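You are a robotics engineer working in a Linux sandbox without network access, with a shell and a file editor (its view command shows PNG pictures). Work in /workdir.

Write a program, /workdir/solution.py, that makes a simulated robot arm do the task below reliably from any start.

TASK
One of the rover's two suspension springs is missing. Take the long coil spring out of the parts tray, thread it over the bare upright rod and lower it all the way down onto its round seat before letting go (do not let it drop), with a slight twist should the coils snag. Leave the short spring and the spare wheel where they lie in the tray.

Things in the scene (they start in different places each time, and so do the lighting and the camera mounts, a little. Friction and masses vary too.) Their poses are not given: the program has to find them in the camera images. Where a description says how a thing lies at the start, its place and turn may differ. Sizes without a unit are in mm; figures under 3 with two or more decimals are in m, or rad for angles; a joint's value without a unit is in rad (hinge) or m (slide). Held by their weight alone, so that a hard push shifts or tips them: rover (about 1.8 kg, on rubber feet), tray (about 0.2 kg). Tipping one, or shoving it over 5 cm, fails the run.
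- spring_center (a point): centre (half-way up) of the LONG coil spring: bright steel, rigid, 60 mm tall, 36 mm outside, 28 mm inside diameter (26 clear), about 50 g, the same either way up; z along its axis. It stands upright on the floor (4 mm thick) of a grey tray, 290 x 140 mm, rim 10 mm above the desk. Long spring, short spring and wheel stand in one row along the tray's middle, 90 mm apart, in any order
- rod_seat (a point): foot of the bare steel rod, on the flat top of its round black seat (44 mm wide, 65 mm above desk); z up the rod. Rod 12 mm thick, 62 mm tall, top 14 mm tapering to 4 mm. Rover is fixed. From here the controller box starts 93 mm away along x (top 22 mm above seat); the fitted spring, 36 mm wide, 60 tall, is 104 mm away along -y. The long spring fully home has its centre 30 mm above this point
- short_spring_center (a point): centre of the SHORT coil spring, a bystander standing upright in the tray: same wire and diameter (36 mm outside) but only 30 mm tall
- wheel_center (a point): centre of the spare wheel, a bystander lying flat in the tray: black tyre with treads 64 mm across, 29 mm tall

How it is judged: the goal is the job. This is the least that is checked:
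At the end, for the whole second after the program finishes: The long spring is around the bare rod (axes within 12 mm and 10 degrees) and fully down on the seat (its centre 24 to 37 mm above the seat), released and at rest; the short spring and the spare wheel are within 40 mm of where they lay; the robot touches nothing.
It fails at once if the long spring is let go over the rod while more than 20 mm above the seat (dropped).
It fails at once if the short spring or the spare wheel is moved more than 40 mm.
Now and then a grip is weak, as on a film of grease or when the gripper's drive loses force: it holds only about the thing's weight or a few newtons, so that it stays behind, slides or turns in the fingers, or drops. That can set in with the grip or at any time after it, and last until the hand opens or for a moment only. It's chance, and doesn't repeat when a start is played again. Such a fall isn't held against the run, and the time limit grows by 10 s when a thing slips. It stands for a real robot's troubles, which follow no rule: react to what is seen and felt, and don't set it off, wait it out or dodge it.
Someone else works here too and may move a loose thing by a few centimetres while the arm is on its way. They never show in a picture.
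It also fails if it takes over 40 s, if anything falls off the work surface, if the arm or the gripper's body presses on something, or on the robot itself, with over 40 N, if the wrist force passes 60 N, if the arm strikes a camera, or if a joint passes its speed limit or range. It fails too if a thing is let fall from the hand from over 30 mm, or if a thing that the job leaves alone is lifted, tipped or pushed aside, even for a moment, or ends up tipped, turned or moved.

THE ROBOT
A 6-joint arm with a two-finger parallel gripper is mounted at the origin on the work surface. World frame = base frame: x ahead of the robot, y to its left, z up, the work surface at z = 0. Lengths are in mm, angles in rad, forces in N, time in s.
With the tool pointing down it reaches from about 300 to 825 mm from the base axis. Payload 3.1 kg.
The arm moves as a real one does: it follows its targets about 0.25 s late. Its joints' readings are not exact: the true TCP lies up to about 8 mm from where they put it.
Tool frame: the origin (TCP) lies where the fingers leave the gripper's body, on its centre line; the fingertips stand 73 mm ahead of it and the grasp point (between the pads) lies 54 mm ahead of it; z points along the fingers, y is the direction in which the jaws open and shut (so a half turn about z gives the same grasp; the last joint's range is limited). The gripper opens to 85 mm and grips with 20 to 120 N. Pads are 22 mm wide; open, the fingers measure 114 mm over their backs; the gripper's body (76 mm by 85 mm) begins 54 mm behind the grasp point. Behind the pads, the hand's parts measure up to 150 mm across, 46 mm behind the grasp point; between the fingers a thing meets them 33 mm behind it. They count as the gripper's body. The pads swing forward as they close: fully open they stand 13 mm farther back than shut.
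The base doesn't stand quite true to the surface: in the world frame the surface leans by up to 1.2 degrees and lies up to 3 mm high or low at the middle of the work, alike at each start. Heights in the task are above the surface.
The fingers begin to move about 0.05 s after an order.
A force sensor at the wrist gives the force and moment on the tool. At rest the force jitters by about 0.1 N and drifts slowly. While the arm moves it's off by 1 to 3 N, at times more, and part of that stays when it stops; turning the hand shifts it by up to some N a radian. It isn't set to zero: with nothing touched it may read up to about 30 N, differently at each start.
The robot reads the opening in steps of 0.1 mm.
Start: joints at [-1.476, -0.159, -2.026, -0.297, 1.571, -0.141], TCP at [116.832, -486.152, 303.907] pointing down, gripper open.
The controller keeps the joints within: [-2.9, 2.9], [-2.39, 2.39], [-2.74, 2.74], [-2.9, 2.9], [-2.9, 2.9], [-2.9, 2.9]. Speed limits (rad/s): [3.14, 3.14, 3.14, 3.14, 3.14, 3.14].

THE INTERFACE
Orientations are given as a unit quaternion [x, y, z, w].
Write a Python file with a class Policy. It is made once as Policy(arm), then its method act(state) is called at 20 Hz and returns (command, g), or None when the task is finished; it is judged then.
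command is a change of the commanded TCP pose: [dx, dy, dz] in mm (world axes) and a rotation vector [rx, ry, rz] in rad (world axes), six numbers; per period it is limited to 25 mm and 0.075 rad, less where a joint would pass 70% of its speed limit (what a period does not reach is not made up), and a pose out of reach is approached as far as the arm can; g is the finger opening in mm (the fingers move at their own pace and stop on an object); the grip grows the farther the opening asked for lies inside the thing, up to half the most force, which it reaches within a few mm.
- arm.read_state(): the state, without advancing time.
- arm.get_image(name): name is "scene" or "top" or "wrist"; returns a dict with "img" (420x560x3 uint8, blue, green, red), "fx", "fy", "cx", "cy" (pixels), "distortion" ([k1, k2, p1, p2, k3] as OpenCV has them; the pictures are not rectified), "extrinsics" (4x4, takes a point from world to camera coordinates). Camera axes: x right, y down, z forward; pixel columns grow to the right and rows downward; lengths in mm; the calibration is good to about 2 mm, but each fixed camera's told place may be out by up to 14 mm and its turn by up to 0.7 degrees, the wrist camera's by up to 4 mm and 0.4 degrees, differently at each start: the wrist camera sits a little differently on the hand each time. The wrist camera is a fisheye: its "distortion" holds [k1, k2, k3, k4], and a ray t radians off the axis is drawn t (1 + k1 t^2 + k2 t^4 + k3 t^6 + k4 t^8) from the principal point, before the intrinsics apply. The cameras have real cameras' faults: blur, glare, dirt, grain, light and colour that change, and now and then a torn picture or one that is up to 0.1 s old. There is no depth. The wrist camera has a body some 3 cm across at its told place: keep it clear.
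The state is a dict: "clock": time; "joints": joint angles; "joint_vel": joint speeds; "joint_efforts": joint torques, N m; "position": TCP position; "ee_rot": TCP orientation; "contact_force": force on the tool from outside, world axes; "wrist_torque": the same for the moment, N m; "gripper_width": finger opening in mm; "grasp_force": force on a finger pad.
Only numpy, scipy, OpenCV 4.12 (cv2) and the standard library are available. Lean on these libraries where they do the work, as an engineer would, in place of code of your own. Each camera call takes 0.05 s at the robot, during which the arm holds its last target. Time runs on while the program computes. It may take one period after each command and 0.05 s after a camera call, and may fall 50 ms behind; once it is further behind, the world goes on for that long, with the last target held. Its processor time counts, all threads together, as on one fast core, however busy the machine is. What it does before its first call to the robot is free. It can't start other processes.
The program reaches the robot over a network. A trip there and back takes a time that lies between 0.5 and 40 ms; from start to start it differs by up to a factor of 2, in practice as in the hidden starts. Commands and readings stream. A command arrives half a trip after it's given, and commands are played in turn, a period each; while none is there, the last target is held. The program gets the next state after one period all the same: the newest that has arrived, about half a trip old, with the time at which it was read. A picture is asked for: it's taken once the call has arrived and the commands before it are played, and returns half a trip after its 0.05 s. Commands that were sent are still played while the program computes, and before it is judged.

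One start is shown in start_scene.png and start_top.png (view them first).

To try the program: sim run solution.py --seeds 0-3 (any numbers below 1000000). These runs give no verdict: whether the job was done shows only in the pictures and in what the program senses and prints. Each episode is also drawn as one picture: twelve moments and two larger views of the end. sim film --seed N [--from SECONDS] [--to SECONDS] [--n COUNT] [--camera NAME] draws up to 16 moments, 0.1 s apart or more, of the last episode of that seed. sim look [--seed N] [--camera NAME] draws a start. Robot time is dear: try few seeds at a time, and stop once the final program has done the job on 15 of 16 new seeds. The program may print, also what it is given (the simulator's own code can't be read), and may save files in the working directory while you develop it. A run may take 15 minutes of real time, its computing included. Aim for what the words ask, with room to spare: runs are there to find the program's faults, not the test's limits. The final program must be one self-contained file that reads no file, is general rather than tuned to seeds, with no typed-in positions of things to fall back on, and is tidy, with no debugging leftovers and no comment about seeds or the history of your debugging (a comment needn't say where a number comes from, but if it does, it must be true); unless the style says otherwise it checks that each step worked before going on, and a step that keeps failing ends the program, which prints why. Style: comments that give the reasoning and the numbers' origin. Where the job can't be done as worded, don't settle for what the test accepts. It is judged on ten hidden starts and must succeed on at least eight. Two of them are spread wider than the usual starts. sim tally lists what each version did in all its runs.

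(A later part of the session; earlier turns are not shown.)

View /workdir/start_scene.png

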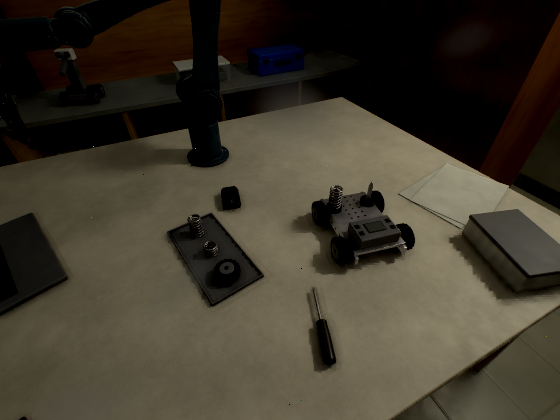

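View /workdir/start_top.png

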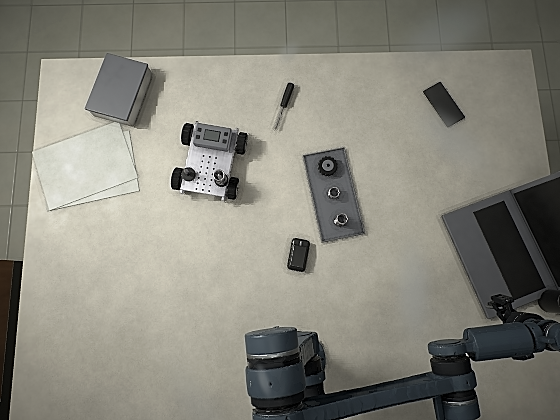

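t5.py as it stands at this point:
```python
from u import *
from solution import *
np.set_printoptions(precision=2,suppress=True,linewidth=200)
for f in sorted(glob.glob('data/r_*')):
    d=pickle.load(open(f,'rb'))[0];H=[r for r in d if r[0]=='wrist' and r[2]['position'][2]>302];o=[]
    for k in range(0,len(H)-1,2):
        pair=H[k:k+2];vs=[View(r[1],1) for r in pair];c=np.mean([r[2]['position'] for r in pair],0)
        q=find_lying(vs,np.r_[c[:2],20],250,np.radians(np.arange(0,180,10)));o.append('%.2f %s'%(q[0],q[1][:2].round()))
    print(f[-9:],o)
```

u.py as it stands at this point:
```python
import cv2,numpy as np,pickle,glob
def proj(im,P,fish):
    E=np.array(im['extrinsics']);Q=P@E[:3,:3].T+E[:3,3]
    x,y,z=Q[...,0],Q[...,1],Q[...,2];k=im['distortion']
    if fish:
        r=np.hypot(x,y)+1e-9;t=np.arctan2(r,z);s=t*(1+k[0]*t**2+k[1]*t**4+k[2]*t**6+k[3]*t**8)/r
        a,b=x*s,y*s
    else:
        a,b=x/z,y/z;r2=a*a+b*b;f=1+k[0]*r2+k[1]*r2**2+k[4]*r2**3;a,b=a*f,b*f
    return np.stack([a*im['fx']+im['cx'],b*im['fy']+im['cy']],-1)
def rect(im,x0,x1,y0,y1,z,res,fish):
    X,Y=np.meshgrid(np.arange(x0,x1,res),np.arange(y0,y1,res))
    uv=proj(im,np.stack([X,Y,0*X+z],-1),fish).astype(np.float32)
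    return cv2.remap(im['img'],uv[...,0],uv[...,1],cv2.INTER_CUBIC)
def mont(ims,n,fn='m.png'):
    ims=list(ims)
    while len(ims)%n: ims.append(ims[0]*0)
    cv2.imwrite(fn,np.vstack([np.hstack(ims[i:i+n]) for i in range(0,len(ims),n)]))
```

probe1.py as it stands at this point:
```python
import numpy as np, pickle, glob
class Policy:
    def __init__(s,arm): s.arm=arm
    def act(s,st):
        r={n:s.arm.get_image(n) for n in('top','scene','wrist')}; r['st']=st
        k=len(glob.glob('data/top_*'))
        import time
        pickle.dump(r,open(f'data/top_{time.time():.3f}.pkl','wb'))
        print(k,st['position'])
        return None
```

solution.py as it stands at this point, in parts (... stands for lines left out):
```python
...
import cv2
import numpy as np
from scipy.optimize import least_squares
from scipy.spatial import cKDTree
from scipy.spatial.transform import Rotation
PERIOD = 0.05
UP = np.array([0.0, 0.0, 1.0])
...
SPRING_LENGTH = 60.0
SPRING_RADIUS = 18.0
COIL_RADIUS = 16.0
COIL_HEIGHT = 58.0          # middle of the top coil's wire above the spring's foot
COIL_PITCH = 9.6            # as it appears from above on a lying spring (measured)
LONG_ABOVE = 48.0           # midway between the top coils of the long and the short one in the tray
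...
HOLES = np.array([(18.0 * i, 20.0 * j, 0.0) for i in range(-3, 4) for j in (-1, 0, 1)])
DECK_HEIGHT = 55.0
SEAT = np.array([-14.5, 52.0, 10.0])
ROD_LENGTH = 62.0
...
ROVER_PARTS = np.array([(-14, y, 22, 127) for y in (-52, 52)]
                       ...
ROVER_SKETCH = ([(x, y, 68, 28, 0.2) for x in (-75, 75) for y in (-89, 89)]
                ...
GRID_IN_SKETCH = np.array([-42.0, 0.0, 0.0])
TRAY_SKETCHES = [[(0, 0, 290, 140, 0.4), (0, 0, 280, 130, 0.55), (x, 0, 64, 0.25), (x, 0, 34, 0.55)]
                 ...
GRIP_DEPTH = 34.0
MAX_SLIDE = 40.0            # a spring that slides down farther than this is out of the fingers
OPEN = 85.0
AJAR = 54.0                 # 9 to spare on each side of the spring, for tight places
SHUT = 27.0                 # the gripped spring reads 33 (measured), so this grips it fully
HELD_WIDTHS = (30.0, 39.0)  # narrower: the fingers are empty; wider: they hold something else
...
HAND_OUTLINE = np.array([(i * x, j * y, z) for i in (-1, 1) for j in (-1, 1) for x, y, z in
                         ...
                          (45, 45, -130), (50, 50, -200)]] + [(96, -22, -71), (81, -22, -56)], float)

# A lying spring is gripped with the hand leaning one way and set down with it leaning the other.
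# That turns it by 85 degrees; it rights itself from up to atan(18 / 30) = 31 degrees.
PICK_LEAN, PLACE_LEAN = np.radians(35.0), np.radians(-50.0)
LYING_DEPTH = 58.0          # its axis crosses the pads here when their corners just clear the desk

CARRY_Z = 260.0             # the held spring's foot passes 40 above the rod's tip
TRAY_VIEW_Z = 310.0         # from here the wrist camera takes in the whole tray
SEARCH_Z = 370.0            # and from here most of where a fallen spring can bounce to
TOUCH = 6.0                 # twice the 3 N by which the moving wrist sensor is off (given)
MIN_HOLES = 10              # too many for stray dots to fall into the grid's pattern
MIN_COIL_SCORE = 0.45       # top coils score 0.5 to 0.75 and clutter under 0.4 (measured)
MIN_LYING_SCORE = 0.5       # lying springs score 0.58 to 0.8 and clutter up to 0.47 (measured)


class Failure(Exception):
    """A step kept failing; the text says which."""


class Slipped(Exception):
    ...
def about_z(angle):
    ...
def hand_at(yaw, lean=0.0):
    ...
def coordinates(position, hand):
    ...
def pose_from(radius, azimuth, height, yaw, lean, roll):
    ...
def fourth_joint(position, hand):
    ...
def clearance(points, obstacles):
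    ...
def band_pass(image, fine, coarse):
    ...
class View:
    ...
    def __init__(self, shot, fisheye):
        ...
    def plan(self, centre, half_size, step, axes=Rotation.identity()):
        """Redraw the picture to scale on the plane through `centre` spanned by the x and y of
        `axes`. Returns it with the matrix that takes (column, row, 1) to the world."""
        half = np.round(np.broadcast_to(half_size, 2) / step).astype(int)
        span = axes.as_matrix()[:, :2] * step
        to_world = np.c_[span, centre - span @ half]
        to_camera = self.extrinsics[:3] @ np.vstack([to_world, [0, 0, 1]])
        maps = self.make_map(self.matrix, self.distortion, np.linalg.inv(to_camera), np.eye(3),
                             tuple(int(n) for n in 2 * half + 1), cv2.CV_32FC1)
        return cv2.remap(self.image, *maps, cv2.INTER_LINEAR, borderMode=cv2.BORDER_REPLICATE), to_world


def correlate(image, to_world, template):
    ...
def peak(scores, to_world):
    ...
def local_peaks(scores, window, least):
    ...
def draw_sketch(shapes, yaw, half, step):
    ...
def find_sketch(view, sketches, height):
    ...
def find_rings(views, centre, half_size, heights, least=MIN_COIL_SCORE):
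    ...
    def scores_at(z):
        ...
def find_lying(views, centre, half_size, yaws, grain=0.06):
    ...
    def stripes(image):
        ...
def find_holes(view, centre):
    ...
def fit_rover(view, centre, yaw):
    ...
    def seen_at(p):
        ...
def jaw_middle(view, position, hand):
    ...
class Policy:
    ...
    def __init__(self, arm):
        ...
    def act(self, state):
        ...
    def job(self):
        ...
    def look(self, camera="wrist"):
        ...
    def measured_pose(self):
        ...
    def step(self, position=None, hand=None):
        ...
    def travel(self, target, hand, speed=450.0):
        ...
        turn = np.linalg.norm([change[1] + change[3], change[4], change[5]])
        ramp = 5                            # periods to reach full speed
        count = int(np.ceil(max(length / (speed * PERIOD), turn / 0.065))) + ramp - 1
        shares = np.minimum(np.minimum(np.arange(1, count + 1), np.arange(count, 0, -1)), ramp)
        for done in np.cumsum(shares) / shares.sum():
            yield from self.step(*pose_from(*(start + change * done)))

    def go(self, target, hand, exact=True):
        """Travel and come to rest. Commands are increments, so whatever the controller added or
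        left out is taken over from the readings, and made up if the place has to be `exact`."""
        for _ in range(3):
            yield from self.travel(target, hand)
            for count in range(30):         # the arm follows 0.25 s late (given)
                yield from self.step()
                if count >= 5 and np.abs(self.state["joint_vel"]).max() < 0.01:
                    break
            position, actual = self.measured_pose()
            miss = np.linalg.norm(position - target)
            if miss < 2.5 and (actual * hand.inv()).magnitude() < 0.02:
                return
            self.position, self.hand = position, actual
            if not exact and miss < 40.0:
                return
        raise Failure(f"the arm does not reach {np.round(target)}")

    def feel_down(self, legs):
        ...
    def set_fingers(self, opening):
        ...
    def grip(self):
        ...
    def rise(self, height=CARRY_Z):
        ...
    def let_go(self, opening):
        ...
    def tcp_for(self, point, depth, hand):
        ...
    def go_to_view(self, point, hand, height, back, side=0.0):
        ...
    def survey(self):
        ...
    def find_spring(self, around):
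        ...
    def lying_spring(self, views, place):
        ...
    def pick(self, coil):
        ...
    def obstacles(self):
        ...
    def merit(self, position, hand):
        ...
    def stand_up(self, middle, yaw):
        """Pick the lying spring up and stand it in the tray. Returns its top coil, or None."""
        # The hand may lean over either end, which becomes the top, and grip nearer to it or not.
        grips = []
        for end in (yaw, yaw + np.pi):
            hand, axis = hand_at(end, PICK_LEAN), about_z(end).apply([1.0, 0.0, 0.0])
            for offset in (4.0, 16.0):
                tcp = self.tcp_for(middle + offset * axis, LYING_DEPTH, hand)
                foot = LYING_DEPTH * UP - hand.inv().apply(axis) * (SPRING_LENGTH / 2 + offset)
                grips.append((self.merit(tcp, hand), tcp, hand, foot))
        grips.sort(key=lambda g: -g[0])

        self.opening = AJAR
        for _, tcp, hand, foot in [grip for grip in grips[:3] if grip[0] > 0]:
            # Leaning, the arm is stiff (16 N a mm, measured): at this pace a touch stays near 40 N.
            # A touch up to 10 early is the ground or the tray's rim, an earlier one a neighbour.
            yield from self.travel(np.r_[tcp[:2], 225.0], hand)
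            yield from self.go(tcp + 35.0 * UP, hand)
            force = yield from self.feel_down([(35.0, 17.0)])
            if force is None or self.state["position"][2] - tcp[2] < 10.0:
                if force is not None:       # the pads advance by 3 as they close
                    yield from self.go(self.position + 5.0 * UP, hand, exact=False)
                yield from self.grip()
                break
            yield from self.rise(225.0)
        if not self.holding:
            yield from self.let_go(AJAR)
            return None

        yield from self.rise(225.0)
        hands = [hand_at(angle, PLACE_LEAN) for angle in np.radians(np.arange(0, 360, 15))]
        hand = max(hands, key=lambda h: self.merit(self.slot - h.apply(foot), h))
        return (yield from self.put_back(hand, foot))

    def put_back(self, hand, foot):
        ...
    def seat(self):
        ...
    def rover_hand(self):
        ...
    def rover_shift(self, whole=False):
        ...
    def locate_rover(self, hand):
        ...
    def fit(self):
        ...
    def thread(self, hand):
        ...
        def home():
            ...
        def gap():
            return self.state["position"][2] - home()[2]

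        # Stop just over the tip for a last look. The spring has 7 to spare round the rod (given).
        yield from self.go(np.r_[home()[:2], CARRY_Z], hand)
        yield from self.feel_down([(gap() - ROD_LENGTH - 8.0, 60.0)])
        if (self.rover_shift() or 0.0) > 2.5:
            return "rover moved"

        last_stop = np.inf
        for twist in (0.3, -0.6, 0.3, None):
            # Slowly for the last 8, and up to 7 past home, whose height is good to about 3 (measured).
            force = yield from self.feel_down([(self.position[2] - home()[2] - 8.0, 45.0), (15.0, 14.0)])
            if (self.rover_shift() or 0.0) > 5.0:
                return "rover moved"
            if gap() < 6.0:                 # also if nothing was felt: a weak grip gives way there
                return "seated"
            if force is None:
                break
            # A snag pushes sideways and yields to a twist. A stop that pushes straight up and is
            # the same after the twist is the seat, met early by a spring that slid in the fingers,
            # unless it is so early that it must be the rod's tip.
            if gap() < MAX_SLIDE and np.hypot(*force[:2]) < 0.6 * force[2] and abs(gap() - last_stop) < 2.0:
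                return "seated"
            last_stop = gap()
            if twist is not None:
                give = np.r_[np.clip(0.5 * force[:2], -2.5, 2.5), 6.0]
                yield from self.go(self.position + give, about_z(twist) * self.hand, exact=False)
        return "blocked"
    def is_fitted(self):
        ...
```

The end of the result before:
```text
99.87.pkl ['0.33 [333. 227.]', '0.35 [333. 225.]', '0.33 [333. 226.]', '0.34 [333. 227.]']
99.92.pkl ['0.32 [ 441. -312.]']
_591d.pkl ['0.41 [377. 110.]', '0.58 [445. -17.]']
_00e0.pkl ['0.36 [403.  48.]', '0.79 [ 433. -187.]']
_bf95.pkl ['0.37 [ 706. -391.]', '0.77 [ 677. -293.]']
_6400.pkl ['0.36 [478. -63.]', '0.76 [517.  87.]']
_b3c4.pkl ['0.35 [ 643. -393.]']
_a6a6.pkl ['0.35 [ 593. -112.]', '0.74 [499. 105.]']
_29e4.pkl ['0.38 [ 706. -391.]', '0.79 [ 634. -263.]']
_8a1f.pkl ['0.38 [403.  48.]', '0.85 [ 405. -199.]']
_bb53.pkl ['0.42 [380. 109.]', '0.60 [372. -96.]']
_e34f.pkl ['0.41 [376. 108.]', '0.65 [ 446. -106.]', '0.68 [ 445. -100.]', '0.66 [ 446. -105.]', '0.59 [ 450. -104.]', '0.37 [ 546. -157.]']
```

```bash
cd /workdir; sed -i 's/clutter up to 0.47/clutter up to 0.42/' solution.py
cat > inj_slide.py <<'E'
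_Q=Policy
class Policy(_Q):
    def grip(s):
        yield from s.go(s.position+22*UP,s.hand); yield from super().grip()
E
cat > inj_aim.py <<'E'
_Q=Policy
class Policy(_Q):
    """The first grip is 10 mm off along the pads without the program knowing."""
    n=0
    def grip(s):
        if s.n==0: yield from s.go(s.position+s.hand.apply([10,0,0]),s.hand)
        s.n+=1; yield from super().grip()
E
(cat solution.py wrap.py; echo "DELAYS=[.55,.8,1.1,1.4,1.6]"; cat inj_drop.py) > dev.py; sim run dev.py --seeds 10,14
cat solution.py wrap.py inj_slide.py > dev.py; sim run dev.py --seeds 15
cat solution.py wrap.py inj_aim.py > dev.py; sim run dev.py --seeds 16
```

```text
seed 10: ran (27.37 s, 0.52 s of it while the program computed)
  peaks (forces smoothed over 0.04 s; joint_speed as a share of its limit): {'wrist_N': 10.58, 'joint_speed': 0.4}
  printed:
      0.1 find_sketch 0.77 [ 498. -280.   50.] 5.24 0
      0.1 find_sketch 0.62 [474. 136.  12.] 2.88 1
      4.1 find_rings 0.68 [555.47 124.35  30.  ] 0.63 [466.47 144.35  58.  ] 0.52 [383.47 163.35  34.  ]
      5.8 find_rings 0.58 [467.47 142.35  58.  ]
      6.8 find_rings 0.55 [467.47 143.35  58.  ]
      8.2 feel None went 54.1 of 55.0 q [ 0.15  0.28 -2.33 -1.03  1.57  0.41]
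      8.7 grip 32.964
    inject at 10.125 1.4000000000000004
    The spring slipped out at 9.3 s.
      12.4 find_rings 0.67 [555.46 123.91  26.  ] 0.66 [382.46 163.91  34.  ] 0.65 [465.46 143.91  58.  ]
      14.1 find_rings 0.60 [466.46 141.91  58.  ]
      15.1 find_rings 0.58 [465.46 142.91  58.  ]
      16.5 feel None went 54.1 of 55.0 q [ 0.15  0.28 -2.33 -1.04  1.57  0.41]
      17.0 grip 32.964
      19.7 fit_rover n=21 [ 486.36 -236.96   52.  ] 5.24
      21.7 feel None went 35.1 of 36.0 q [-0.49  0.12 -2.   -0.55  1.57  1.08]
      21.8 fit_rover n=21 [ 486.06 -237.08   51.72] 5.24
      24.1 feel [-1.38  0.44  8.12] went 68.8 of 77.2 q [-0.49  0.26 -2.07 -0.77  1.57  1.08]
      24.1 fit_rover n=21 [ 485.94 -237.54   51.98] 5.24
      thread seated [-0.52 -1.66  1.1 ]
      26.0 fit_rover n=21 [ 486.2  -237.17   52.08] 5.24
      26.1 find_rings 0.63 [ 523.88 -198.52  120.08]
    The spring is on its seat after 26.1 s.
    rec 1799216163.31_c4ed jaw_y -3.0
seed 14: ran (39.72 s, 0.78 s of it while the program computed)
  peaks (forces smoothed over 0.04 s; joint_speed as a share of its limit): {'wrist_N': 10.74, 'joint_speed': 0.51}
  printed:
      0.1 find_sketch 0.68 [610. 292.  50.] 1.05 0
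      0.1 find_sketch 0.69 [ 474. -160.   12.] 3.49 1
      4.1 find_rings 0.66 [ 557.29 -130.61   62.  ] 0.60 [ 474.29 -163.61   34.  ] 0.57 [ 390.29 -196.61   30.  ]
      5.6 find_rings 0.63 [ 557.29 -132.61   62.  ]
      6.7 find_rings 0.58 [ 556.29 -133.61   62.  ]
      8.0 feel None went 53.8 of 55.0 q [-0.35  0.44 -2.05 -0.92  1.57 -0.71]
      8.6 grip 32.964
    inject at 10.174999999999999 1.5999999999999996
    The spring slipped out at 10.6 s.
      13.6 find_rings 
      13.6 find_lying 0.59 [384.45 175.5   20.  ] 0.70
      13.6 find_lying 0.46 [624.84 327.31  73.  ] 1.05
      13.6 find_lying 0.14 [386.75 173.28  20.  ] 0.80
      18.4 feel None went 34.6 of 35.0 q [ 0.39  0.35 -1.96 -0.17  1.34 -0.35]
      18.8 grip 32.718
      23.5 feel [-2.24 -0.43  6.77] went 36.6 of 62.0 q [-0.65  0.65 -2.23 -1.48  2.44 -1.36]
      26.4 find_rings 0.66 [ 559.29 -128.61   62.  ]
      27.6 find_rings 0.56 [ 558.29 -129.61   62.  ]
      28.9 feel None went 53.8 of 55.0 q [-0.35  0.44 -2.04 -0.92  1.57 -0.7 ]
      29.5 grip 33.21
      31.9 fit_rover n=21 [589.36 246.26  55.12] 1.09
      33.7 feel None went 31.6 of 32.9 q [ 0.33  0.22 -1.87 -0.52  1.57 -0.2 ]
      33.8 fit_rover n=21 [589.38 246.01  54.98] 1.09
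      36.3 feel [-1.83 -0.29  7.7 ] went 71.1 of 77.1 q [ 0.33  0.36 -1.94 -0.73  1.57 -0.2 ]
      36.4 fit_rover n=20 [589.83 245.75  55.39] 1.09
      thread seated [ 1.99 -0.56 -1.38]
      38.3 fit_rover n=20 [589.27 246.09  54.71] 1.09
      38.4 find_rings 0.66 [538.5  259.48 122.71]
    The spring is on its seat after 38.4 s.
    rec 1799216163.13_e160 jaw_y 0.5
seed 10 drawn, picture: /workdir/pics/film_49_10.png
seed 14 drawn, picture: /workdir/pics/film_49_14.png
2 run
seed 15: ran (21.32 s, 0.28 s of it while the program computed)
  peaks (forces smoothed over 0.04 s; joint_speed as a share of its limit): {'wrist_N': 19.95, 'joint_speed': 0.31}
  printed:
      0.1 find_sketch 0.74 [ 486. -284.   50.] 4.89 0
      0.1 find_sketch 0.75 [474. 192.  12.] 5.93 1
      4.5 find_rings 0.73 [470.71 194.39  62.  ] 0.71 [555.71 163.39  34.  ] 0.69 [385.71 225.39  30.  ]
      6.0 find_rings 0.70 [471.71 192.39  62.  ]
      7.1 find_rings 0.64 [471.71 192.39  62.  ]
      8.4 feel None went 54.0 of 55.0 q [ 0.24  0.31 -2.26 -1.    1.57  0.59]
      9.8 grip 32.226000000000006
      12.7 fit_rover n=20 [ 482.01 -242.43   55.94] 4.92
      14.6 feel None went 30.9 of 32.0 q [-0.51  0.15 -1.95 -0.53  1.57  1.41]
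      14.7 fit_rover n=21 [ 482.01 -242.67   56.43] 4.92
      15.9 feel [-0.8   1.43  6.29] went 40.6 of 76.6 q [-0.51  0.22 -2.   -0.66  1.57  1.41]
      16.0 fit_rover n=21 [ 482.01 -243.16   56.91] 4.93
      17.8 feel [-2.3   0.11  8.97] went 6.6 of 41.8 q [-0.51  0.23 -2.01 -0.68  1.57  1.11]
      17.9 fit_rover n=20 [ 482.33 -241.94   57.03] 4.93
      thread seated [ 1.6  -2.29 27.74]
      19.9 fit_rover n=20 [ 481.84 -242.33   55.68] 4.92
      20.0 find_rings 0.65 [ 531.61 -223.19  123.68]
    The spring is on its seat after 20.0 s.
    rec 1799216233.79_7bff jaw_y -3.5
seed 15 drawn, picture: /workdir/pics/film_50_15.png
1 run
seed 16: ran (23.37 s, 0.57 s of it while the program computed)
  peaks (forces smoothed over 0.04 s; joint_speed as a share of its limit): {'wrist_N': 8.84, 'joint_speed': 0.48}; upsets: ['rover was moved 20 mm at 11.8 s']
  printed:
      0.1 find_sketch 0.63 [618. 296.  50.] 5.85 0
      0.1 find_sketch 0.59 [ 598. -344.   12.] 0.52 0
      4.3 find_rings 0.72 [ 686. -277.   34.] 0.68 [ 607. -320.   38.] 0.58 [ 525. -364.   62.]
      5.9 find_rings 0.65 [ 527. -365.   62.]
      6.9 find_rings 0.57 [ 526. -366.   62.]
      8.2 feel None went 53.8 of 55.0 q [-0.71  0.58 -1.8  -0.81  1.57 -1.24]
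      9.6 grip 32.718
      13.0 fit_rover n=21 [598.97 331.6   55.61] 5.83
      15.1 feel None went 31.2 of 32.5 q [ 0.47  0.55 -1.4  -0.38  1.57  1.42]
      15.2 fit_rover n=21 [599.19 331.59  56.12] 5.83
      16.1 feel [ 4.16 -5.86  5.79] went 28.6 of 76.4 q [ 0.46  0.59 -1.44 -0.46  1.57  1.42]
      16.2 fit_rover n=21 [599.46 331.58  56.47] 5.83
      19.5 feel None went 32.2 of 43.8 q [ 0.46  0.64 -1.46 -0.54  1.57  1.12]
      19.5 fit_rover n=19 [596.79 332.53  56.26] 5.84
      thread seated [5.47 0.36 4.66]
      22.0 fit_rover n=21 [596.79 332.79  56.22] 5.84
      22.1 find_rings 0.58 [601.05 390.97 124.22]
    The spring is on its seat after 22.1 s.
    rec 1799216269.86_b418 jaw_y -1.25
seed 16 drawn, picture: /workdir/pics/film_51_16.png
1 run
```

```bash
cd /workdir; python3 -c "
import pickle,glob,numpy as np
np.set_printoptions(precision=1,suppress=True,linewidth=200)
r,l=pickle.load(open('data/r_1799216269.86_b418.pkl','rb'))
f0=[s for s,_,_ in l if s['clock']>15.1][0]['contact_force']
for st,c,p in l[::2]:
    if 15.6<st['clock']<20.4: print('%.2f'%st['clock'],st['position'],p,st['contact_force']-f0,'%.1f'%st['gripper_width'],'%.1f'%st['grasp_force'],'%.3f'%np.abs(st['joint_vel']).max())
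r,l=pickle.load(open('data/r_1799216163.31_c4ed.pkl','rb'))
for st,c,p in l:
    if 8.5<st['clock']<9.6: print('%.2f'%st['clock'],st['position'],p,'%.1f'%st['gripper_width'],'%.1f'%st['grasp_force'])
"; sim film --seed 16 --from 15.2 --to 22 --n 12 --camera wrist
```

```text
15.61 [608.1 384.6 218.4] [607.5 384.  205.6] [0.1 0.6 0.3] 32.6 59.5 0.096
15.71 [608.1 384.6 214.3] [607.5 384.  201.2] [ 0.2 -0.4 -0.1] 32.6 59.5 0.102
15.81 [608.5 383.9 210.2] [607.5 384.  196.8] [ 0.4  0.3 -0.1] 32.6 59.5 0.102
15.91 [609.  383.6 206.5] [607.5 384.  192.4] [ 2.5 -1.4  1.5] 32.6 59.7 0.112
16.01 [609.5 383.5 203. ] [607.5 384.  188.1] [ 4.4 -2.8  1.8] 32.6 59.7 0.094
16.11 [609.8 383.1 199. ] [607.6 383.9 200.7] [ 4.6 -5.2  3.9] 32.7 59.9 0.105
16.27 [609.1 383.2 195.2] [608.  383.4 201.9] [ 3.9 -6.  -0.6] 32.6 59.7 0.015
16.37 [609.  383.3 195.2] [608.7 382.5 204.1] [ 5.2 -3.6  0. ] 32.6 59.7 0.185
16.47 [608.7 383.  194.9] [609.3 381.8 205.8] [ 6.7 -3.2  1.9] 32.6 59.9 0.491
16.57 [608.2 382.6 194.2] [609.6 381.5 206.5] [ 7.2 -4.2  2.4] 32.6 59.9 0.720
16.67 [607.6 382.5 194. ] [609.6 381.5 206.5] [ 6.1 -3.8  0.3] 32.6 59.7 0.675
16.77 [607.3 382.5 194.1] [609.6 381.5 206.5] [ 6.  -3.5 -1.1] 32.6 59.7 0.443
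16.87 [607.2 382.6 194.5] [609.6 381.5 206.5] [ 5.9 -2.9 -1.3] 32.6 59.6 0.242
16.97 [607.2 382.6 194.9] [609.6 381.5 206.5] [ 5.8 -2.7 -1.7] 32.6 59.6 0.121
17.07 [607.3 382.6 195.1] [609.6 381.5 206.5] [ 5.9 -2.3 -1.4] 32.6 59.6 0.058
17.17 [607.3 382.6 195.2] [609.6 381.5 206.5] [ 5.9 -2.3 -1.5] 32.6 59.6 0.027
17.27 [607.3 382.6 195.2] [609.6 381.5 206.5] [ 5.9 -2.4 -1.5] 32.6 59.6 0.012
17.37 [607.3 382.6 195.3] [607.3 382.6 190.8] [ 6.  -2.2 -1.2] 32.6 59.6 0.005
17.47 [607.3 382.6 195.2] [607.3 382.6 186.4] [ 5.9 -2.2 -1.4] 32.6 59.6 0.003
17.57 [607.3 382.6 195.3] [607.3 382.6 182. ] [ 6.  -2.2 -1.3] 32.6 59.6 0.002
17.67 [607.7 383.5 196.3] [607.3 382.6 177.5] [ 4.1 -0.9 -0.9] 32.6 59.6 0.083
17.77 [608.7 384.4 197.2] [607.3 382.6 173.1] [ 1.2 -0.7  1. ] 32.6 59.7 0.104
17.87 [609.1 384.2 193.9] [607.3 382.6 168.7] [0.5 0.1 0.1] 32.6 59.7 0.093
17.97 [609.3 383.6 189.1] [607.3 382.6 165.8] [ 0.2 -0.   0.3] 32.6 59.7 0.103
18.07 [609.7 383.  184.7] [607.3 382.6 164.4] [-0.7  0.1  0.4] 32.6 59.7 0.096
18.17 [609.9 382.5 180.8] [607.3 382.6 163.1] [ 0.6 -0.3  0.1] 32.6 59.7 0.072
18.27 [610.  382.3 178.3] [607.3 382.6 161.7] [ 0.9 -0.2 -0.3] 32.6 59.7 0.053
18.37 [610.1 382.2 176.4] [607.3 382.6 160.3] [0.6 0.4 0.3] 32.6 59.7 0.042
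18.47 [610.2 382.2 174.7] [607.3 382.6 159. ] [0.3 0.  0.1] 32.6 59.7 0.037
18.57 [610.2 382.2 173.2] [607.3 382.6 157.6] [0.6 0.1 0.3] 32.6 59.7 0.034
18.67 [610.2 382.2 171.8] [607.3 382.6 156.3] [0.4 0.5 0.3] 32.6 59.7 0.033
18.77 [610.2 382.1 170.4] [607.3 382.6 154.9] [ 0.  -0.1 -0.1] 32.6 59.7 0.031
18.87 [610.2 382.1 169. ] [607.3 382.6 153.5] [0.2 0.1 0. ] 32.6 59.7 0.031
18.97 [610.2 382.1 167.6] [607.3 382.6 152.2] [ 0.1  0.1 -0.2] 32.6 59.7 0.031
19.07 [610.2 382.1 166.2] [607.3 382.6 151.5] [-0.1  0.4 -0.4] 32.6 59.7 0.030
19.17 [610.2 382.1 164.9] [607.3 382.6 151.5] [ 0.4  0.2 -0.3] 32.6 59.7 0.028
19.27 [610.2 382.  163.8] [607.3 382.6 151.5] [ 0.2 -0.  -0.1] 32.6 59.7 0.017
19.37 [610.2 382.  163.2] [607.3 382.6 151.5] [0.2 0.4 0.3] 32.6 59.7 0.009
19.47 [610.2 382.  163. ] [607.3 382.6 151.5] [0.3 0.3 0.1] 32.6 59.7 0.004
19.63 [610.2 382.  162.8] [607.3 382.6 151.5] [0.2 0.3 0.3] 36.2 0.0 0.003
19.73 [610.3 382.  162.9] [607.3 382.6 151.5] [0.3 0.2 0.4] 50.8 0.0 0.001
19.83 [610.3 382.  162.9] [607.3 382.6 151.5] [0.3 0.3 0.3] 54.0 0.0 0.001
19.93 [610.3 382.1 162.9] [607.3 382.6 160.8] [0.3 0.2 0.4] 54.0 0.0 0.001
20.03 [610.3 382.  162.9] [607.3 382.6 182.5] [0.4 0.3 0.3] 54.0 0.0 0.001
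20.13 [609.2 381.5 162.2] [607.3 382.6 213.5] [ 0.7  0.1 -0.2] 54.0 0.0 0.232
20.23 [607.4 380.6 169.1] [607.3 382.6 241.4] [ 0.4 -0.4 -2.4] 54.0 0.0 0.386
20.33 [608.9 381.4 191.9] [607.3 382.6 256.9] [1.1 0.2 1.5] 54.0 0.0 0.545
8.53 [466.5 140.1  91.9] [466.7 139.5  92. ] 46.0 0.0
8.57 [466.5 140.1  91.9] [466.7 139.5  92. ] 38.3 0.0
8.62 [466.7 140.1  92.3] [466.7 139.5  92. ] 33.0 59.5
8.68 [466.7 140.1  92.1] [466.7 139.5  92. ] 33.0 59.6
8.72 [466.7 140.1  92.1] [466.7 139.5  95.4] 33.0 59.6
8.78 [466.7 140.1  92.1] [466.7 139.5 102.1] 33.0 59.6
8.82 [466.6 140.1  92.1] [466.7 139.5 112.2] 33.0 60.1
8.88 [466.5 140.1  91.9] [466.7 139.5 125.6] 33.8 19.2
8.93 [466.  139.9  92. ] [466.7 139.5 142.4] 34.3 3.4
8.97 [465.2 139.9  94.2] [466.7 139.5 159.2] 34.3 1.3
9.03 [464.4 139.7  98.8] [466.7 139.5 176. ] 34.4 0.8
9.07 [463.1 139.6 105.1] [466.7 139.5 192.8] 34.4 0.7
9.12 [463.1 139.5 114.6] [466.7 139.5 209.6] 34.4 0.6
9.18 [463.9 139.7 126.7] [466.7 139.5 226.4] 34.3 0.7
9.22 [464.7 139.8 140.3] [466.7 139.5 239.8] 31.1 0.0
9.28 [465.5 139.9 154.7] [466.7 139.5 239.8] 27.2 0.0
9.32 [466.1 140.  169.8] [466.7 139.5 239.8] 27.1 0.0
9.38 [466.8 140.1 185.1] [466.7 139.5 239.8] 30.5 0.0
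9.43 [467.3 140.2 199. ] [466.7 139.5 239.8] 37.8 0.0
9.47 [467.1 140.2 209.5] [466.7 139.5 239.8] 45.3 0.0
9.53 [466.5 140.1 217. ] [466.7 139.5 239.8] 52.5 0.0
9.57 [465.9 140.  222.2] [466.7 139.5 239.8] 54.0 0.0
picture: /workdir/pics/part_3_16.png
```

```bash
cd /workdir; python3 - <<'E'
s=open('solution.py').read()
def rep(a,b):
    global s
    assert s.count(a)==1,a
    s=s.replace(a,b)
def between(a,b,new):
    global s
    i=s.index(a);j=s.index(b,i);s=s[:i]+new+s[j:]
between("    def go(self","            position, actual =",'''    def settle(self):
        for count in range(30):             # the arm follows 0.25 s late (given)
            yield from self.step()
            if count >= 5 and np.abs(self.state["joint_vel"]).max() < 0.01:
                break

    def go(self, target, hand, exact=True):
        """Travel and come to rest. Commands are increments, so whatever the controller added or
        left out is taken over from the readings, and made up if the place has to be `exact`.
        For free space only: in contact the arm gives way, and the readings are off the command."""
        for _ in range(3):
            yield from self.travel(target, hand)
            yield from self.settle()
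''')
rep("                    yield from self.go(self.position + 5.0 * UP, hand, exact=False)\n","                    yield from self.travel(self.position + 5.0 * UP, hand)\n                    yield from self.settle()\n")
rep("                yield from self.go(self.position + give, about_z(twist) * self.hand, exact=False)\n","                yield from self.travel(self.position + give, about_z(twist) * self.hand)\n                yield from self.settle()\n")
rep('''            if gap() < 6.0:                 # also if nothing was felt: a weak grip gives way there
                return "seated"
            if force is None:
                break
''','''            if force is None:
                # Well past home with nothing felt: a weak grip let the seat push the spring up.
                return "seated" if gap() < -3.0 else "blocked"
            if gap() < 6.0:
                return "seated"
''')
rep('''        return cv2.remap(self.image, *maps, cv2.INTER_LINEAR, borderMode=cv2.BORDER_REPLICATE), to_world''','''        return cv2.remap(self.image, *maps, cv2.INTER_LINEAR, borderValue=float(self.image.mean())), to_world''')
open('solution.py','w').write(s)
E
python3 t5.py; sed -n '265,$p' solution.py; awk 'length>110' solution.py; python3 -m pyflakes solution.py
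```

```text
99.87.pkl ['0.33 [333. 227.]', '0.35 [333. 225.]', '0.33 [333. 226.]', '0.34 [333. 227.]']
99.92.pkl ['0.34 [ 464. -582.]']
_591d.pkl ['0.41 [377. 110.]', '0.58 [445. -17.]']
_00e0.pkl ['0.36 [403.  48.]', '0.79 [ 433. -187.]']
_bf95.pkl ['0.37 [ 706. -391.]', '0.77 [ 677. -293.]']
_6400.pkl ['0.36 [478. -63.]', '0.76 [517.  87.]']
_b3c4.pkl ['0.35 [ 643. -393.]']
_a6a6.pkl ['0.35 [ 593. -112.]', '0.74 [499. 105.]']
_29e4.pkl ['0.38 [ 706. -391.]', '0.79 [ 634. -263.]']
_8a1f.pkl ['0.38 [403.  48.]', '0.85 [ 405. -199.]']
_bb53.pkl ['0.42 [380. 109.]', '0.60 [372. -96.]']
_e34f.pkl ['0.41 [376. 108.]', '0.65 [ 446. -106.]', '0.68 [ 445. -100.]', '0.66 [ 446. -105.]', '0.60 [ 450. -103.]', '0.37 [ 546. -157.]']
_e160.pkl ['0.36 [ 594. -115.]', '0.59 [385. 175.]']
_c4ed.pkl ['0.39 [378. 109.]', '0.34 [561. 128.]']
_7bff.pkl ['0.41 [518. 114.]']
_b418.pkl ['0.32 [ 620. -376.]']
    for angle in yaw + np.radians(np.arange(-24, 25, 2)):
        holes = about_z(angle).apply(HOLES)[:, :2]
        middles = (dots[:, None] - holes[1::3]).reshape(-1, 2)
        misses = np.minimum(tree.query(middles[:, None] + holes)[0] / 4, 1)
        costs = (misses ** 2).sum(axis=1) + 0.01 * np.linalg.norm(middles - centre[:2], axis=1)
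        trials.append((costs.min(), np.r_[middles[costs.argmin()], centre[2], angle]))
    pose = min(trials, key=lambda t: t[0])[1]

    def seen_at(p):
        """Where the holes appear on the dots' plane; their scale there gives the deck's height."""
        rays = p[:3] + about_z(p[3]).apply(HOLES) - view.eye
        return (view.eye + rays * (centre[2] - view.eye[2]) / rays[:, 2:])[:, :2]

    for tolerance in (4.0, 1.5):
        misses, nearest = tree.query(seen_at(pose))
        matched = misses < tolerance
        if matched.sum() < MIN_HOLES:
            return None
        pose = least_squares(lambda p: (seen_at(p)[matched] - dots[nearest[matched]]).ravel(),
                             pose, loss="soft_l1", f_scale=0.5).x
    return HOLES[matched], pose[:3], pose[3]


def jaw_middle(view, position, hand):
    """Tool y at which the wrist camera sees the middle between the open pads.

    The jaws centre the spring, so this part of the camera's mounting error would not cancel.
    The pads' far edges (at tool x = -11, as they are 22 wide) stand dark against the desk."""
    plane = hand * Rotation.from_euler("y", -np.pi / 2)     # its x is tool z, its y tool y
    step, half = 0.25, 52
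    image, _ = view.plan(position + hand.apply([-11, 0, 47]), (7, half), step, plane)
    slope = np.gradient(cv2.GaussianBlur(image, (0, 0), 2).mean(axis=1))
    y = np.arange(len(slope)) * step - half
    return np.mean([y[np.argmax(-side * slope * (np.abs(y - side * OPEN / 2) < 7))] for side in (-1, 1)])


class Policy:
    """The job is one generator, which yields a command each period."""

    def __init__(self, arm):
        self.arm = arm
        self.state = None
        self.position = self.hand = None    # the commanded pose
        self.opening = OPEN
        self.holding = False
        self.jaw_y = 0.0
        self.tray_hand = None               # upright, with the jaws across the tray's row
        self.slot = None                    # where the spring's foot stood in the tray
        self.bystanders = []                # tops of the short spring and the wheel
        self.grid = self.rover_yaw = None
        self.steps = self.job()

    def act(self, state):
        self.state = state
        try:
            return next(self.steps, None)
        except Failure as reason:
            print(f"Stopped at {self.state['clock']:.1f} s: {reason}.")
            return None

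    def job(self):
        self.position, self.hand = self.measured_pose()
        around, coil = self.survey(), None
        self.jaw_y = float(np.median([jaw_middle(self.look(), *self.measured_pose()) for _ in range(3)]))
        for _ in range(6):
            try:
                if coil is None:
                    coil = yield from self.find_spring(around)
                around, picked = coil, (yield from self.pick(coil))
                coil = None
                if not picked:
                    continue
                if not (yield from self.fit()):
                    # It may sit askew in the fingers; set down and gripped anew it is straight.
                    coil = yield from self.put_back(self.tray_hand, (GRIP_DEPTH + COIL_HEIGHT) * UP)
                    continue
            except Slipped:
                print(f"The spring slipped out at {self.state['clock']:.1f} s.")
                around, coil = self.measured_pose()[0], None
                yield from self.let_go(AJAR)
                if np.linalg.norm((around - self.seat())[:2]) > 2 * SPRING_RADIUS:
                    continue                # nearer than that, it may have fallen onto the rod
            around = self.seat()
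            if (yield from self.is_fitted()):
                print(f"The spring is on its seat after {self.state['clock']:.1f} s.")
                return
        raise Failure("six tries have not brought the spring onto its seat")

    # Sensing and motion

    def look(self, camera="wrist"):
        view = View(self.arm.get_image(camera), fisheye=camera == "wrist")
        self.state = self.arm.read_state()
        return view

    def measured_pose(self):
        return np.array(self.state["position"], float), Rotation.from_quat(self.state["ee_rot"])

    def step(self, position=None, hand=None):
        """One period's command, to a new pose or to stay."""
        move = np.zeros(3) if position is None else position - self.position
        turn = Rotation.identity() if hand is None else hand * self.hand.inv()
        self.position, self.hand = self.position + move, turn * self.hand
        yield np.r_[move, turn.as_rotvec()], self.opening
        if self.holding and self.state["gripper_width"] < HELD_WIDTHS[0]:
            self.holding = False
            raise Slipped

    def travel(self, target, hand, speed=450.0):
        """Command an eased move, within the limits of 25 mm and 0.075 rad a period."""
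        start, end = coordinates(self.position, self.hand), coordinates(target, hand)
        change = end - start
        length = np.linalg.norm(change[:3] * [1, max(start[0], end[0]), 1])
        turn = np.linalg.norm([change[1] + change[3], change[4], change[5]])
        ramp = 5                            # periods to reach full speed
        count = int(np.ceil(max(length / (speed * PERIOD), turn / 0.065))) + ramp - 1
        shares = np.minimum(np.minimum(np.arange(1, count + 1), np.arange(count, 0, -1)), ramp)
        for done in np.cumsum(shares) / shares.sum():
            yield from self.step(*pose_from(*(start + change * done)))

    def settle(self):
        for count in range(30):             # the arm follows 0.25 s late (given)
            yield from self.step()
            if count >= 5 and np.abs(self.state["joint_vel"]).max() < 0.01:
                break

    def go(self, target, hand, exact=True):
        """Travel and come to rest. Commands are increments, so whatever the controller added or
        left out is taken over from the readings, and made up if the place has to be `exact`.
        For free space only: in contact the arm gives way, and the readings are off the command."""
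        for _ in range(3):
            yield from self.travel(target, hand)
            yield from self.settle()
            position, actual = self.measured_pose()
            miss = np.linalg.norm(position - target)
            if miss < 2.5 and (actual * hand.inv()).magnitude() < 0.02:
                return
            self.position, self.hand = position, actual
            if not exact and miss < 40.0:
                return
        raise Failure(f"the arm does not reach {np.round(target)}")

    def feel_down(self, legs):
        """Descend through (distance, speed) legs until something is felt. Returns that force, or
        None if the way was free. On contact the command, which runs ahead, is called back."""
        unloaded = np.array(self.state["contact_force"], float)
        drops = []
        for distance, speed in legs:
            count = int(np.ceil(max(distance, 0) / (speed * PERIOD)))
            drops += [distance / max(count, 1)] * count
        for drop in drops + [0.0] * 8:      # the arm goes on for a while after the last one
            yield from self.step(self.position - drop * UP)
            force = self.state["contact_force"] - unloaded
            if force[2] > TOUCH or np.linalg.norm(force) > 1.5 * TOUCH:
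                lead = self.state["position"][2] - self.position[2]
                yield from self.step(self.position + np.clip(lead, 0, 24) * UP)
                return force
        return None

    def set_fingers(self, opening):
        self.holding, self.opening = False, opening
        widths = []
        while len(widths) < 5 or (np.ptp(widths[-3:]) > 0.3 and len(widths) < 40):
            yield from self.step()
            widths.append(self.state["gripper_width"])

    def grip(self):
        yield from self.set_fingers(SHUT)
        self.holding = HELD_WIDTHS[0] < self.state["gripper_width"] < HELD_WIDTHS[1]

    def rise(self, height=CARRY_Z):
        yield from self.travel(np.r_[self.position[:2], max(height, self.position[2])], self.hand, 350.0)

    def let_go(self, opening):
        """Open, withdraw straight up, and open fully once clear."""
        yield from self.set_fingers(opening)
        yield from self.rise()
        self.opening = OPEN

    def tcp_for(self, point, depth, hand):
        """The TCP that puts `point`, as the wrist camera sees it, `depth` ahead between the jaws."""
        return point - hand.apply([0.0, self.jaw_y, depth])

    def go_to_view(self, point, hand, height, back, side=0.0):
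        """Stand over `point` with the TCP at `height`, drawn `back` so that the fingers and their
        shadow are out of the way (the camera sits 81 ahead and 22 aside of the TCP)."""
        pose = coordinates(np.r_[point[:2], height] + hand.apply([-back, side, 0.0]), hand)
        pose[0] = np.clip(pose[0], 305.0, 800.0)
        yield from self.go(*pose_from(*pose), exact=False)

    # Finding and picking the spring

    def survey(self):
        """Place the rover roughly; returns the point midway between the springs in the tray."""
        for _ in range(4):
            view = self.look("top")
            rover_score, rover, self.rover_yaw, _ = find_sketch(view, [ROVER_SKETCH], 50.0)
            tray_score, tray, row, wheel_at_end = find_sketch(view, TRAY_SKETCHES, 12.0)
            if min(rover_score, tray_score) > 0.45:     # true matches score 0.55 to 0.8 (measured)
                break
        else:
            raise Failure("the top camera does not show both rover and tray")
        self.grid = np.r_[(rover + about_z(self.rover_yaw).apply(GRID_IN_SKETCH))[:2], DECK_HEIGHT]
        outwards = about_z(row).apply([1.0, 0.0, 0.0]) @ tray > 0
        self.tray_hand = hand_at(row if outwards else row + np.pi)
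        return tray - about_z(row).apply([45.0 * wheel_at_end, 0.0, 0.0])

    def find_spring(self, around):
        """The top coil of the standing long spring, which is first stood up if it has fallen.

        Each place gets two views 90 apart. After the likely places the first is looked at again,
        as the spring may have been moving, then before and behind it, where the picture is narrow."""
        places = [around + self.tray_hand.apply([ahead, 0.0, 0.0]) for ahead in (0.0, 0.0, -170.0, 170.0)]
        if self.slot is not None and np.linalg.norm((self.slot - around)[:2]) > 120.0:
            places.insert(1, self.slot)
        height = TRAY_VIEW_Z if self.slot is None else SEARCH_Z
        for place in places:
            sides = (-25.0, 65.0) if self.hand.inv().apply(self.position - place)[1] < 20 else (65.0, -25.0)
            views = []
            for side in sides:
                yield from self.go_to_view(place, self.tray_hand, height, 20.0, side)
                views.append(self.look())
            rings = [middle for _, middle in find_rings(views, place, 160, np.arange(26.0, 80.0, 4.0))]
            self.bystanders += [middle for middle in rings if middle[2] < LONG_ABOVE]
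            for middle in rings:
                if LONG_ABOVE < middle[2] < 76.0:       # higher still: the rover's fitted spring
                    return middle
            if self.slot is None:
                continue                                # it has not been touched, so it stands
            lying = self.lying_spring(views, place)
            coil = (yield from self.stand_up(*lying)) if lying else None
            if coil is not None:
                return coil
        raise Failure("the long spring is not to be seen, or cannot be gripped where it lies")

    def lying_spring(self, views, place):
        """(middle, yaw) of the spring lying on the desk, in the tray or on the deck, or None."""
        yaws = np.radians(np.arange(0, 180, 10))
        found = [find_lying(views, np.r_[place[:2], SPRING_RADIUS + 2.0], 250, yaws)]
        if np.linalg.norm((place - self.grid)[:2]) < 150.0:
            found.append(find_lying(views, self.grid + SPRING_RADIUS * UP, 80, yaws))
        score, middle, yaw = max(found, key=lambda f: f[0])
        if score < MIN_LYING_SCORE:
            return None
        # The stripes' plain strength, not their share of the contrast, centres on the spring.
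        return find_lying(views, middle, 50, yaw + np.radians(np.arange(-12, 13, 3)), grain=1.0)[1:]

    def pick(self, coil):
        """Grip the standing spring from above. False if it is no longer where it was seen."""
        hand = self.tray_hand
        yield from self.go_to_view(coil, hand, coil[2] + 115.0, 45.0)
        rings = find_rings([self.look()], coil, 18, [coil[2]])
        if not rings:
            return False
        coil = rings[0][1]
        if self.slot is None:
            self.slot = coil - COIL_HEIGHT * UP

        # A last look with the fingertips just above it. The hand's shadow may hide the coil
        # here, so only a coil that is clearly seen elsewhere counts as a move.
        yield from self.go(self.tcp_for(coil, GRIP_DEPTH, hand) + 55.0 * UP, hand)
        rings = find_rings([self.look()], coil, 45, [coil[2]], least=0.4)
        if not rings or np.linalg.norm(rings[0][1] - coil) < 6.0:
            if (yield from self.feel_down([(55.0, 60.0)])) is None:
                yield from self.grip()
        if not self.holding:
            yield from self.let_go(OPEN)
        return self.holding

    def obstacles(self):
        """The rover's parts and the bystanders (each as wide as the wheel), as upright cylinders."""
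        parts = ROVER_PARTS.copy()
        parts[:, :2] = self.grid[:2] + parts[:, :2] @ about_z(self.rover_yaw).as_matrix()[:2, :2].T
        return np.vstack([parts] + [[x, y, 32.0, 34.0] for x, y, _ in self.bystanders])

    def merit(self, position, hand):
        """Ranks a pose: in reach first, then by room up to an ample 20, then by least turn."""
        joint, sideways, stretch = fourth_joint(position, hand)
        yaw = coordinates(position, hand)[3]
        # The elbow's range allows a stretch of 140 to 694. The last joint's ends at 2.9 (given),
        # and it follows the yaw from the azimuth to within a few tenths. Joint 4 swings low when
        # the hand points outwards; its housing, taken as 55 in radius, must pass over the clutter.
        in_reach = 170 < stretch < 670 and abs(yaw) < 2.5 and joint[2] > 130
        housing = joint - 55.0 * UP + np.outer([-100.0, -50.0, 0.0, 50.0], sideways)
        room = clearance(np.vstack([position + hand.apply(HAND_OUTLINE), housing]), self.obstacles())
        turn = abs(yaw - coordinates(self.position, self.hand)[3])
        return 1000.0 * in_reach + min(room, 20.0) - 3.0 * turn

    def stand_up(self, middle, yaw):
        """Pick the lying spring up and stand it in the tray. Returns its top coil, or None."""
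        # The hand may lean over either end, which becomes the top, and grip nearer to it or not.
        grips = []
        for end in (yaw, yaw + np.pi):
            hand, axis = hand_at(end, PICK_LEAN), about_z(end).apply([1.0, 0.0, 0.0])
            for offset in (4.0, 16.0):
                tcp = self.tcp_for(middle + offset * axis, LYING_DEPTH, hand)
                foot = LYING_DEPTH * UP - hand.inv().apply(axis) * (SPRING_LENGTH / 2 + offset)
                grips.append((self.merit(tcp, hand), tcp, hand, foot))
        grips.sort(key=lambda g: -g[0])

        self.opening = AJAR
        for _, tcp, hand, foot in [grip for grip in grips[:3] if grip[0] > 0]:
            # Leaning, the arm is stiff (16 N a mm, measured): at this pace a touch stays near 40 N.
            # A touch up to 10 early is the ground or the tray's rim, an earlier one a neighbour.
            yield from self.travel(np.r_[tcp[:2], 225.0], hand)
            yield from self.go(tcp + 35.0 * UP, hand)
            force = yield from self.feel_down([(35.0, 17.0)])
            if force is None or self.state["position"][2] - tcp[2] < 10.0:
                if force is not None:       # the pads advance by 3 as they close
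                    yield from self.travel(self.position + 5.0 * UP, hand)
                    yield from self.settle()
                yield from self.grip()
                break
            yield from self.rise(225.0)
        if not self.holding:
            yield from self.let_go(AJAR)
            return None

        yield from self.rise(225.0)
        hands = [hand_at(angle, PLACE_LEAN) for angle in np.radians(np.arange(0, 360, 15))]
        hand = max(hands, key=lambda h: self.merit(self.slot - h.apply(foot), h))
        return (yield from self.put_back(hand, foot))

    def put_back(self, hand, foot):
        """Stand the spring, its `foot` given in the tool frame, where it stood in the tray.
        Returns its top coil."""
        tcp = self.slot - hand.apply(foot + [0.0, self.jaw_y, 0.0])
        yield from self.travel(np.r_[tcp[:2], self.position[2]], hand)
        yield from self.go(tcp + MAX_SLIDE * UP, hand)
        yield from self.feel_down([(MAX_SLIDE - 14.0, 50.0), (36.0, 18.0)])
        yield from self.travel(self.position + 2.0 * UP, hand)      # takes the load off it
        yield from self.set_fingers(AJAR)
        yield from self.rise(190.0)
        self.opening = OPEN
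        return self.slot + COIL_HEIGHT * UP

    # Fitting the spring

    def seat(self):
        return self.grid + about_z(self.rover_yaw).apply(SEAT)

    def rover_hand(self):
        """With the camera turned 30 to 90 degrees from the rover's x towards the fitted spring, the
        hole grid stays in sight all the way down the rod."""
        hands = [hand_at(self.rover_yaw - turn) for turn in np.radians(np.arange(30, 91, 5))]
        return max(hands, key=lambda hand: self.merit(np.r_[self.seat()[:2], CARRY_Z], hand))

    def rover_shift(self, whole=False):
        """Measure the rover anew. Returns how far the seat lies from where it was thought to be,
        or None if too little of the grid is seen. A fit that spans the `whole` grid cannot be a
        pitch out, however poor the guess."""
        for _ in range(2):                  # one picture may be torn
            fit = fit_rover(self.look(), self.grid, self.rover_yaw)
            if fit and (not whole or np.allclose(np.ptp(fit[0], axis=0), np.ptp(HOLES, axis=0))):
                before = self.seat()
                _, self.grid, self.rover_yaw = fit
                return np.linalg.norm((self.seat() - before)[:2])
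        return None

    def locate_rover(self, hand):
        """Measure the rover from above; glare or dirt that hides holes moves with the view."""
        for back, side in ((55.0, 0.0), (90.0, 40.0), (35.0, -40.0)):
            yield from self.go_to_view(self.grid, hand, CARRY_Z, back, side)
            if self.rover_shift(whole=True) is not None:
                return
        raise Failure("the rover's hole grid is not to be seen")

    def fit(self):
        """Carry the spring to the rod, lower it to the seat and let go. False, with the spring
        still in the hand, if it will not go on."""
        yield from self.rise()
        hand = self.rover_hand()
        for _ in range(3):
            yield from self.locate_rover(hand)
            outcome = yield from self.thread(hand)
            if outcome == "seated":
                yield from self.let_go(AJAR)
                return True
            print(f"Not seated at {self.state['clock']:.1f} s: {outcome}.")
            yield from self.rise()
            if outcome == "blocked":
                break
        return False

    def thread(self, hand):
        """Lower the spring over the rod. Returns "seated", "rover moved" or "blocked"."""
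        def home():
            return self.tcp_for(self.seat(), GRIP_DEPTH + COIL_HEIGHT, self.hand)

        def gap():
            return self.state["position"][2] - home()[2]

        # Stop just over the tip for a last look. The spring has 7 to spare round the rod (given).
        yield from self.go(np.r_[home()[:2], CARRY_Z], hand)
        yield from self.feel_down([(gap() - ROD_LENGTH - 8.0, 60.0)])
        if (self.rover_shift() or 0.0) > 2.5:
            return "rover moved"

        last_stop = np.inf
        for twist in (0.3, -0.6, 0.3, None):
            # Slowly for the last 8, and up to 7 past home, whose height is good to about 3 (measured).
            force = yield from self.feel_down([(self.position[2] - home()[2] - 8.0, 45.0), (15.0, 14.0)])
            if (self.rover_shift() or 0.0) > 5.0:
                return "rover moved"
            if force is None:
                # Well past home with nothing felt: a weak grip let the seat push the spring up.
                return "seated" if gap() < -3.0 else "blocked"
            if gap() < 6.0:
                return "seated"
            # A snag pushes sideways and yields to a twist. A stop that pushes straight up and is
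            # the same after the twist is the seat, met early by a spring that slid in the fingers,
            # unless it is so early that it must be the rod's tip.
            if gap() < MAX_SLIDE and np.hypot(*force[:2]) < 0.6 * force[2] and abs(gap() - last_stop) < 2.0:
                return "seated"
            last_stop = gap()
            if twist is not None:
                give = np.r_[np.clip(0.5 * force[:2], -2.5, 2.5), 6.0]
                yield from self.travel(self.position + give, about_z(twist) * self.hand)
                yield from self.settle()
        return "blocked"

    def is_fitted(self):
        """Whether a top coil is seen round the rod, a spring's length above the seat."""
        hand = self.rover_hand()
        for back in (60.0, 85.0):
            yield from self.go_to_view(self.seat(), hand, CARRY_Z, back)
            self.rover_shift(whole=True)
            top = self.seat() + COIL_HEIGHT * UP
            if find_rings([self.look()], top, 8, [top[2]], least=0.4):
                return True
        return False
```

```bash
cd /workdir; python3 - <<'E'
s=open('solution.py').read()
def rep(a,b,n=1):
    global s
    assert s.count(a)==n,a
    s=s.replace(a,b)
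rep("CARRY_Z = 260.0             # the held spring's foot passes 40 above the rod's tip\n",
"CARRY_Z = 270.0             # the spring's foot passes 50 above the rod, and still clears it if it slides\nTURN_Z = 225.0              # the leaning hand turns clear of the rover's rods here\n")
rep("np.r_[tcp[:2], 225.0]","np.r_[tcp[:2], TURN_Z]")
rep("self.rise(225.0)","self.rise(TURN_Z)",2)
rep("self.rise(190.0)","self.rise(self.position[2] + 100.0)   # the fingers are then well above its top")
rep("at this pace a touch stays near 40 N.","a faster touch could near the 60 N limit.")
rep('''        for _ in range(4):
            view = self.look("top")''','''        # True matches score 0.55 to 0.8 (measured). A poor one calls for another picture, but is
        # worth following up in the end, as the wrist camera checks it before anything is touched.
        for least in (0.5, 0.5, 0.4, 0.3):
            view = self.look("top")''')
rep("> 0.45:     # true matches score 0.55 to 0.8 (measured)","> least:")
rep('''                around, picked = coil, (yield from self.pick(coil))
                coil = None
                if not picked:
                    continue
''','''                around, coil = coil, None
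                if not (yield from self.pick(around)):
                    continue
''')
rep("        self.jaw_y = 0.0\n","        self.jaw_y = 0.0                    # see jaw_middle\n")
rep("    def job(self):\n",'    def job(self):\n        """Find, pick, fit, check; whatever goes wrong, start again from where the spring then is."""\n')
open('solution.py','w').write(s)
E
awk 'length>112' solution.py
cat > t6.py <<'E'
from u import *
from solution import *
o=[]
for f in sorted(glob.glob('data/top_*')):
    v=View(pickle.load(open(f,'rb'))['top'],0);q=find_sketch(v,[ROVER_SKETCH],50.);t=find_sketch(v,TRAY_SKETCHES,12.)
    im,A=v.plan(np.array([550.,0,50]),(470,720),4);im=band_pass(im,.8,5)
    fl=max(peak(*correlate(im,A,band_pass(draw_sketch(ROVER_SKETCH,q[2]+np.radians(d),172,4),.8,5)))[0] for d in range(45,316,5))
    o.append((q[0],fl,t[0]))
print(np.round(o,2).T)
E
python3 t6.py; sim run solution.py --seeds 100-107
```

```text
[[0.7  0.66 0.78 0.68 0.7  0.65 0.77 0.71 0.74 0.68 0.77 0.71 0.73 0.73
  0.68 0.74 0.63 0.71 0.64 0.65 0.77 0.73 0.79 0.69]
 [0.6  0.55 0.68 0.55 0.61 0.54 0.67 0.63 0.64 0.53 0.66 0.62 0.62 0.63
  0.54 0.64 0.5  0.62 0.58 0.55 0.66 0.64 0.69 0.58]
 [0.72 0.76 0.6  0.66 0.72 0.72 0.74 0.75 0.7  0.55 0.62 0.6  0.7  0.63
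  0.69 0.75 0.59 0.7  0.63 0.73 0.65 0.64 0.8  0.61]]
seed 100: ran (20.62 s, 0.45 s of it while the program computed)
  peaks (forces smoothed over 0.04 s; joint_speed as a share of its limit): {'wrist_N': 10.85, 'joint_speed': 0.29}
  printed:
    The spring is on its seat after 19.3 s.
seed 101: ran (19.65 s, 0.45 s of it while the program computed)
  peaks (forces smoothed over 0.04 s; joint_speed as a share of its limit): {'wrist_N': 9.82, 'joint_speed': 0.3}
  printed:
    The spring is on its seat after 18.3 s.
seed 102: ran (18.85 s, 0.44 s of it while the program computed)
  peaks (forces smoothed over 0.04 s; joint_speed as a share of its limit): {'wrist_N': 9.78, 'joint_speed': 0.32}; upsets: ['rover was moved 26 mm at 10.6 s']
  printed:
    The spring is on its seat after 17.5 s.
seed 103: ran (19.62 s, 0.46 s of it while the program computed)
  peaks (forces smoothed over 0.04 s; joint_speed as a share of its limit): {'wrist_N': 10.05, 'joint_speed': 0.26}; upsets: ['rover was moved 18 mm at 10.7 s']
  printed:
    The spring is on its seat after 18.3 s.
seed 104: ran (20.02 s, 0.47 s of it while the program computed)
  peaks (forces smoothed over 0.04 s; joint_speed as a share of its limit): {'wrist_N': 8.31, 'joint_speed': 0.26}
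  printed:
    The spring is on its seat after 18.7 s.
seed 105: ran (23.05 s, 0.45 s of it while the program computed)
  peaks (forces smoothed over 0.04 s; joint_speed as a share of its limit): {'wrist_N': 11.17, 'joint_speed': 0.27}; upsets: ['rover was moved 29 mm at 13.4 s']
  printed:
    Not seated at 14.1 s: rover moved.
    The spring is on its seat after 21.8 s.
seed 106: ran (19.36 s, 0.47 s of it while the program computed)
  peaks (forces smoothed over 0.04 s; joint_speed as a share of its limit): {'wrist_N': 10.55, 'joint_speed': 0.52}
  printed:
    The spring is on its seat after 18.1 s.
seed 107: ran (19.62 s, 0.46 s of it while the program computed)
  peaks (forces smoothed over 0.04 s; joint_speed as a share of its limit): {'wrist_N': 10.48, 'joint_speed': 0.35}
  printed:
    The spring is on its seat after 18.3 s.
seed 100 drawn, picture: /workdir/pics/film_59_100.png
seed 101 drawn, picture: /workdir/pics/film_59_101.png
seed 102 drawn, picture: /workdir/pics/film_59_102.png
seed 103 drawn, picture: /workdir/pics/film_59_103.png
seed 104 drawn, picture: /workdir/pics/film_59_104.png
seed 105 drawn, picture: /workdir/pics/film_59_105.png
seed 106 drawn, picture: /workdir/pics/film_59_106.png
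seed 107 drawn, picture: /workdir/pics/film_59_107.png
8 run
```

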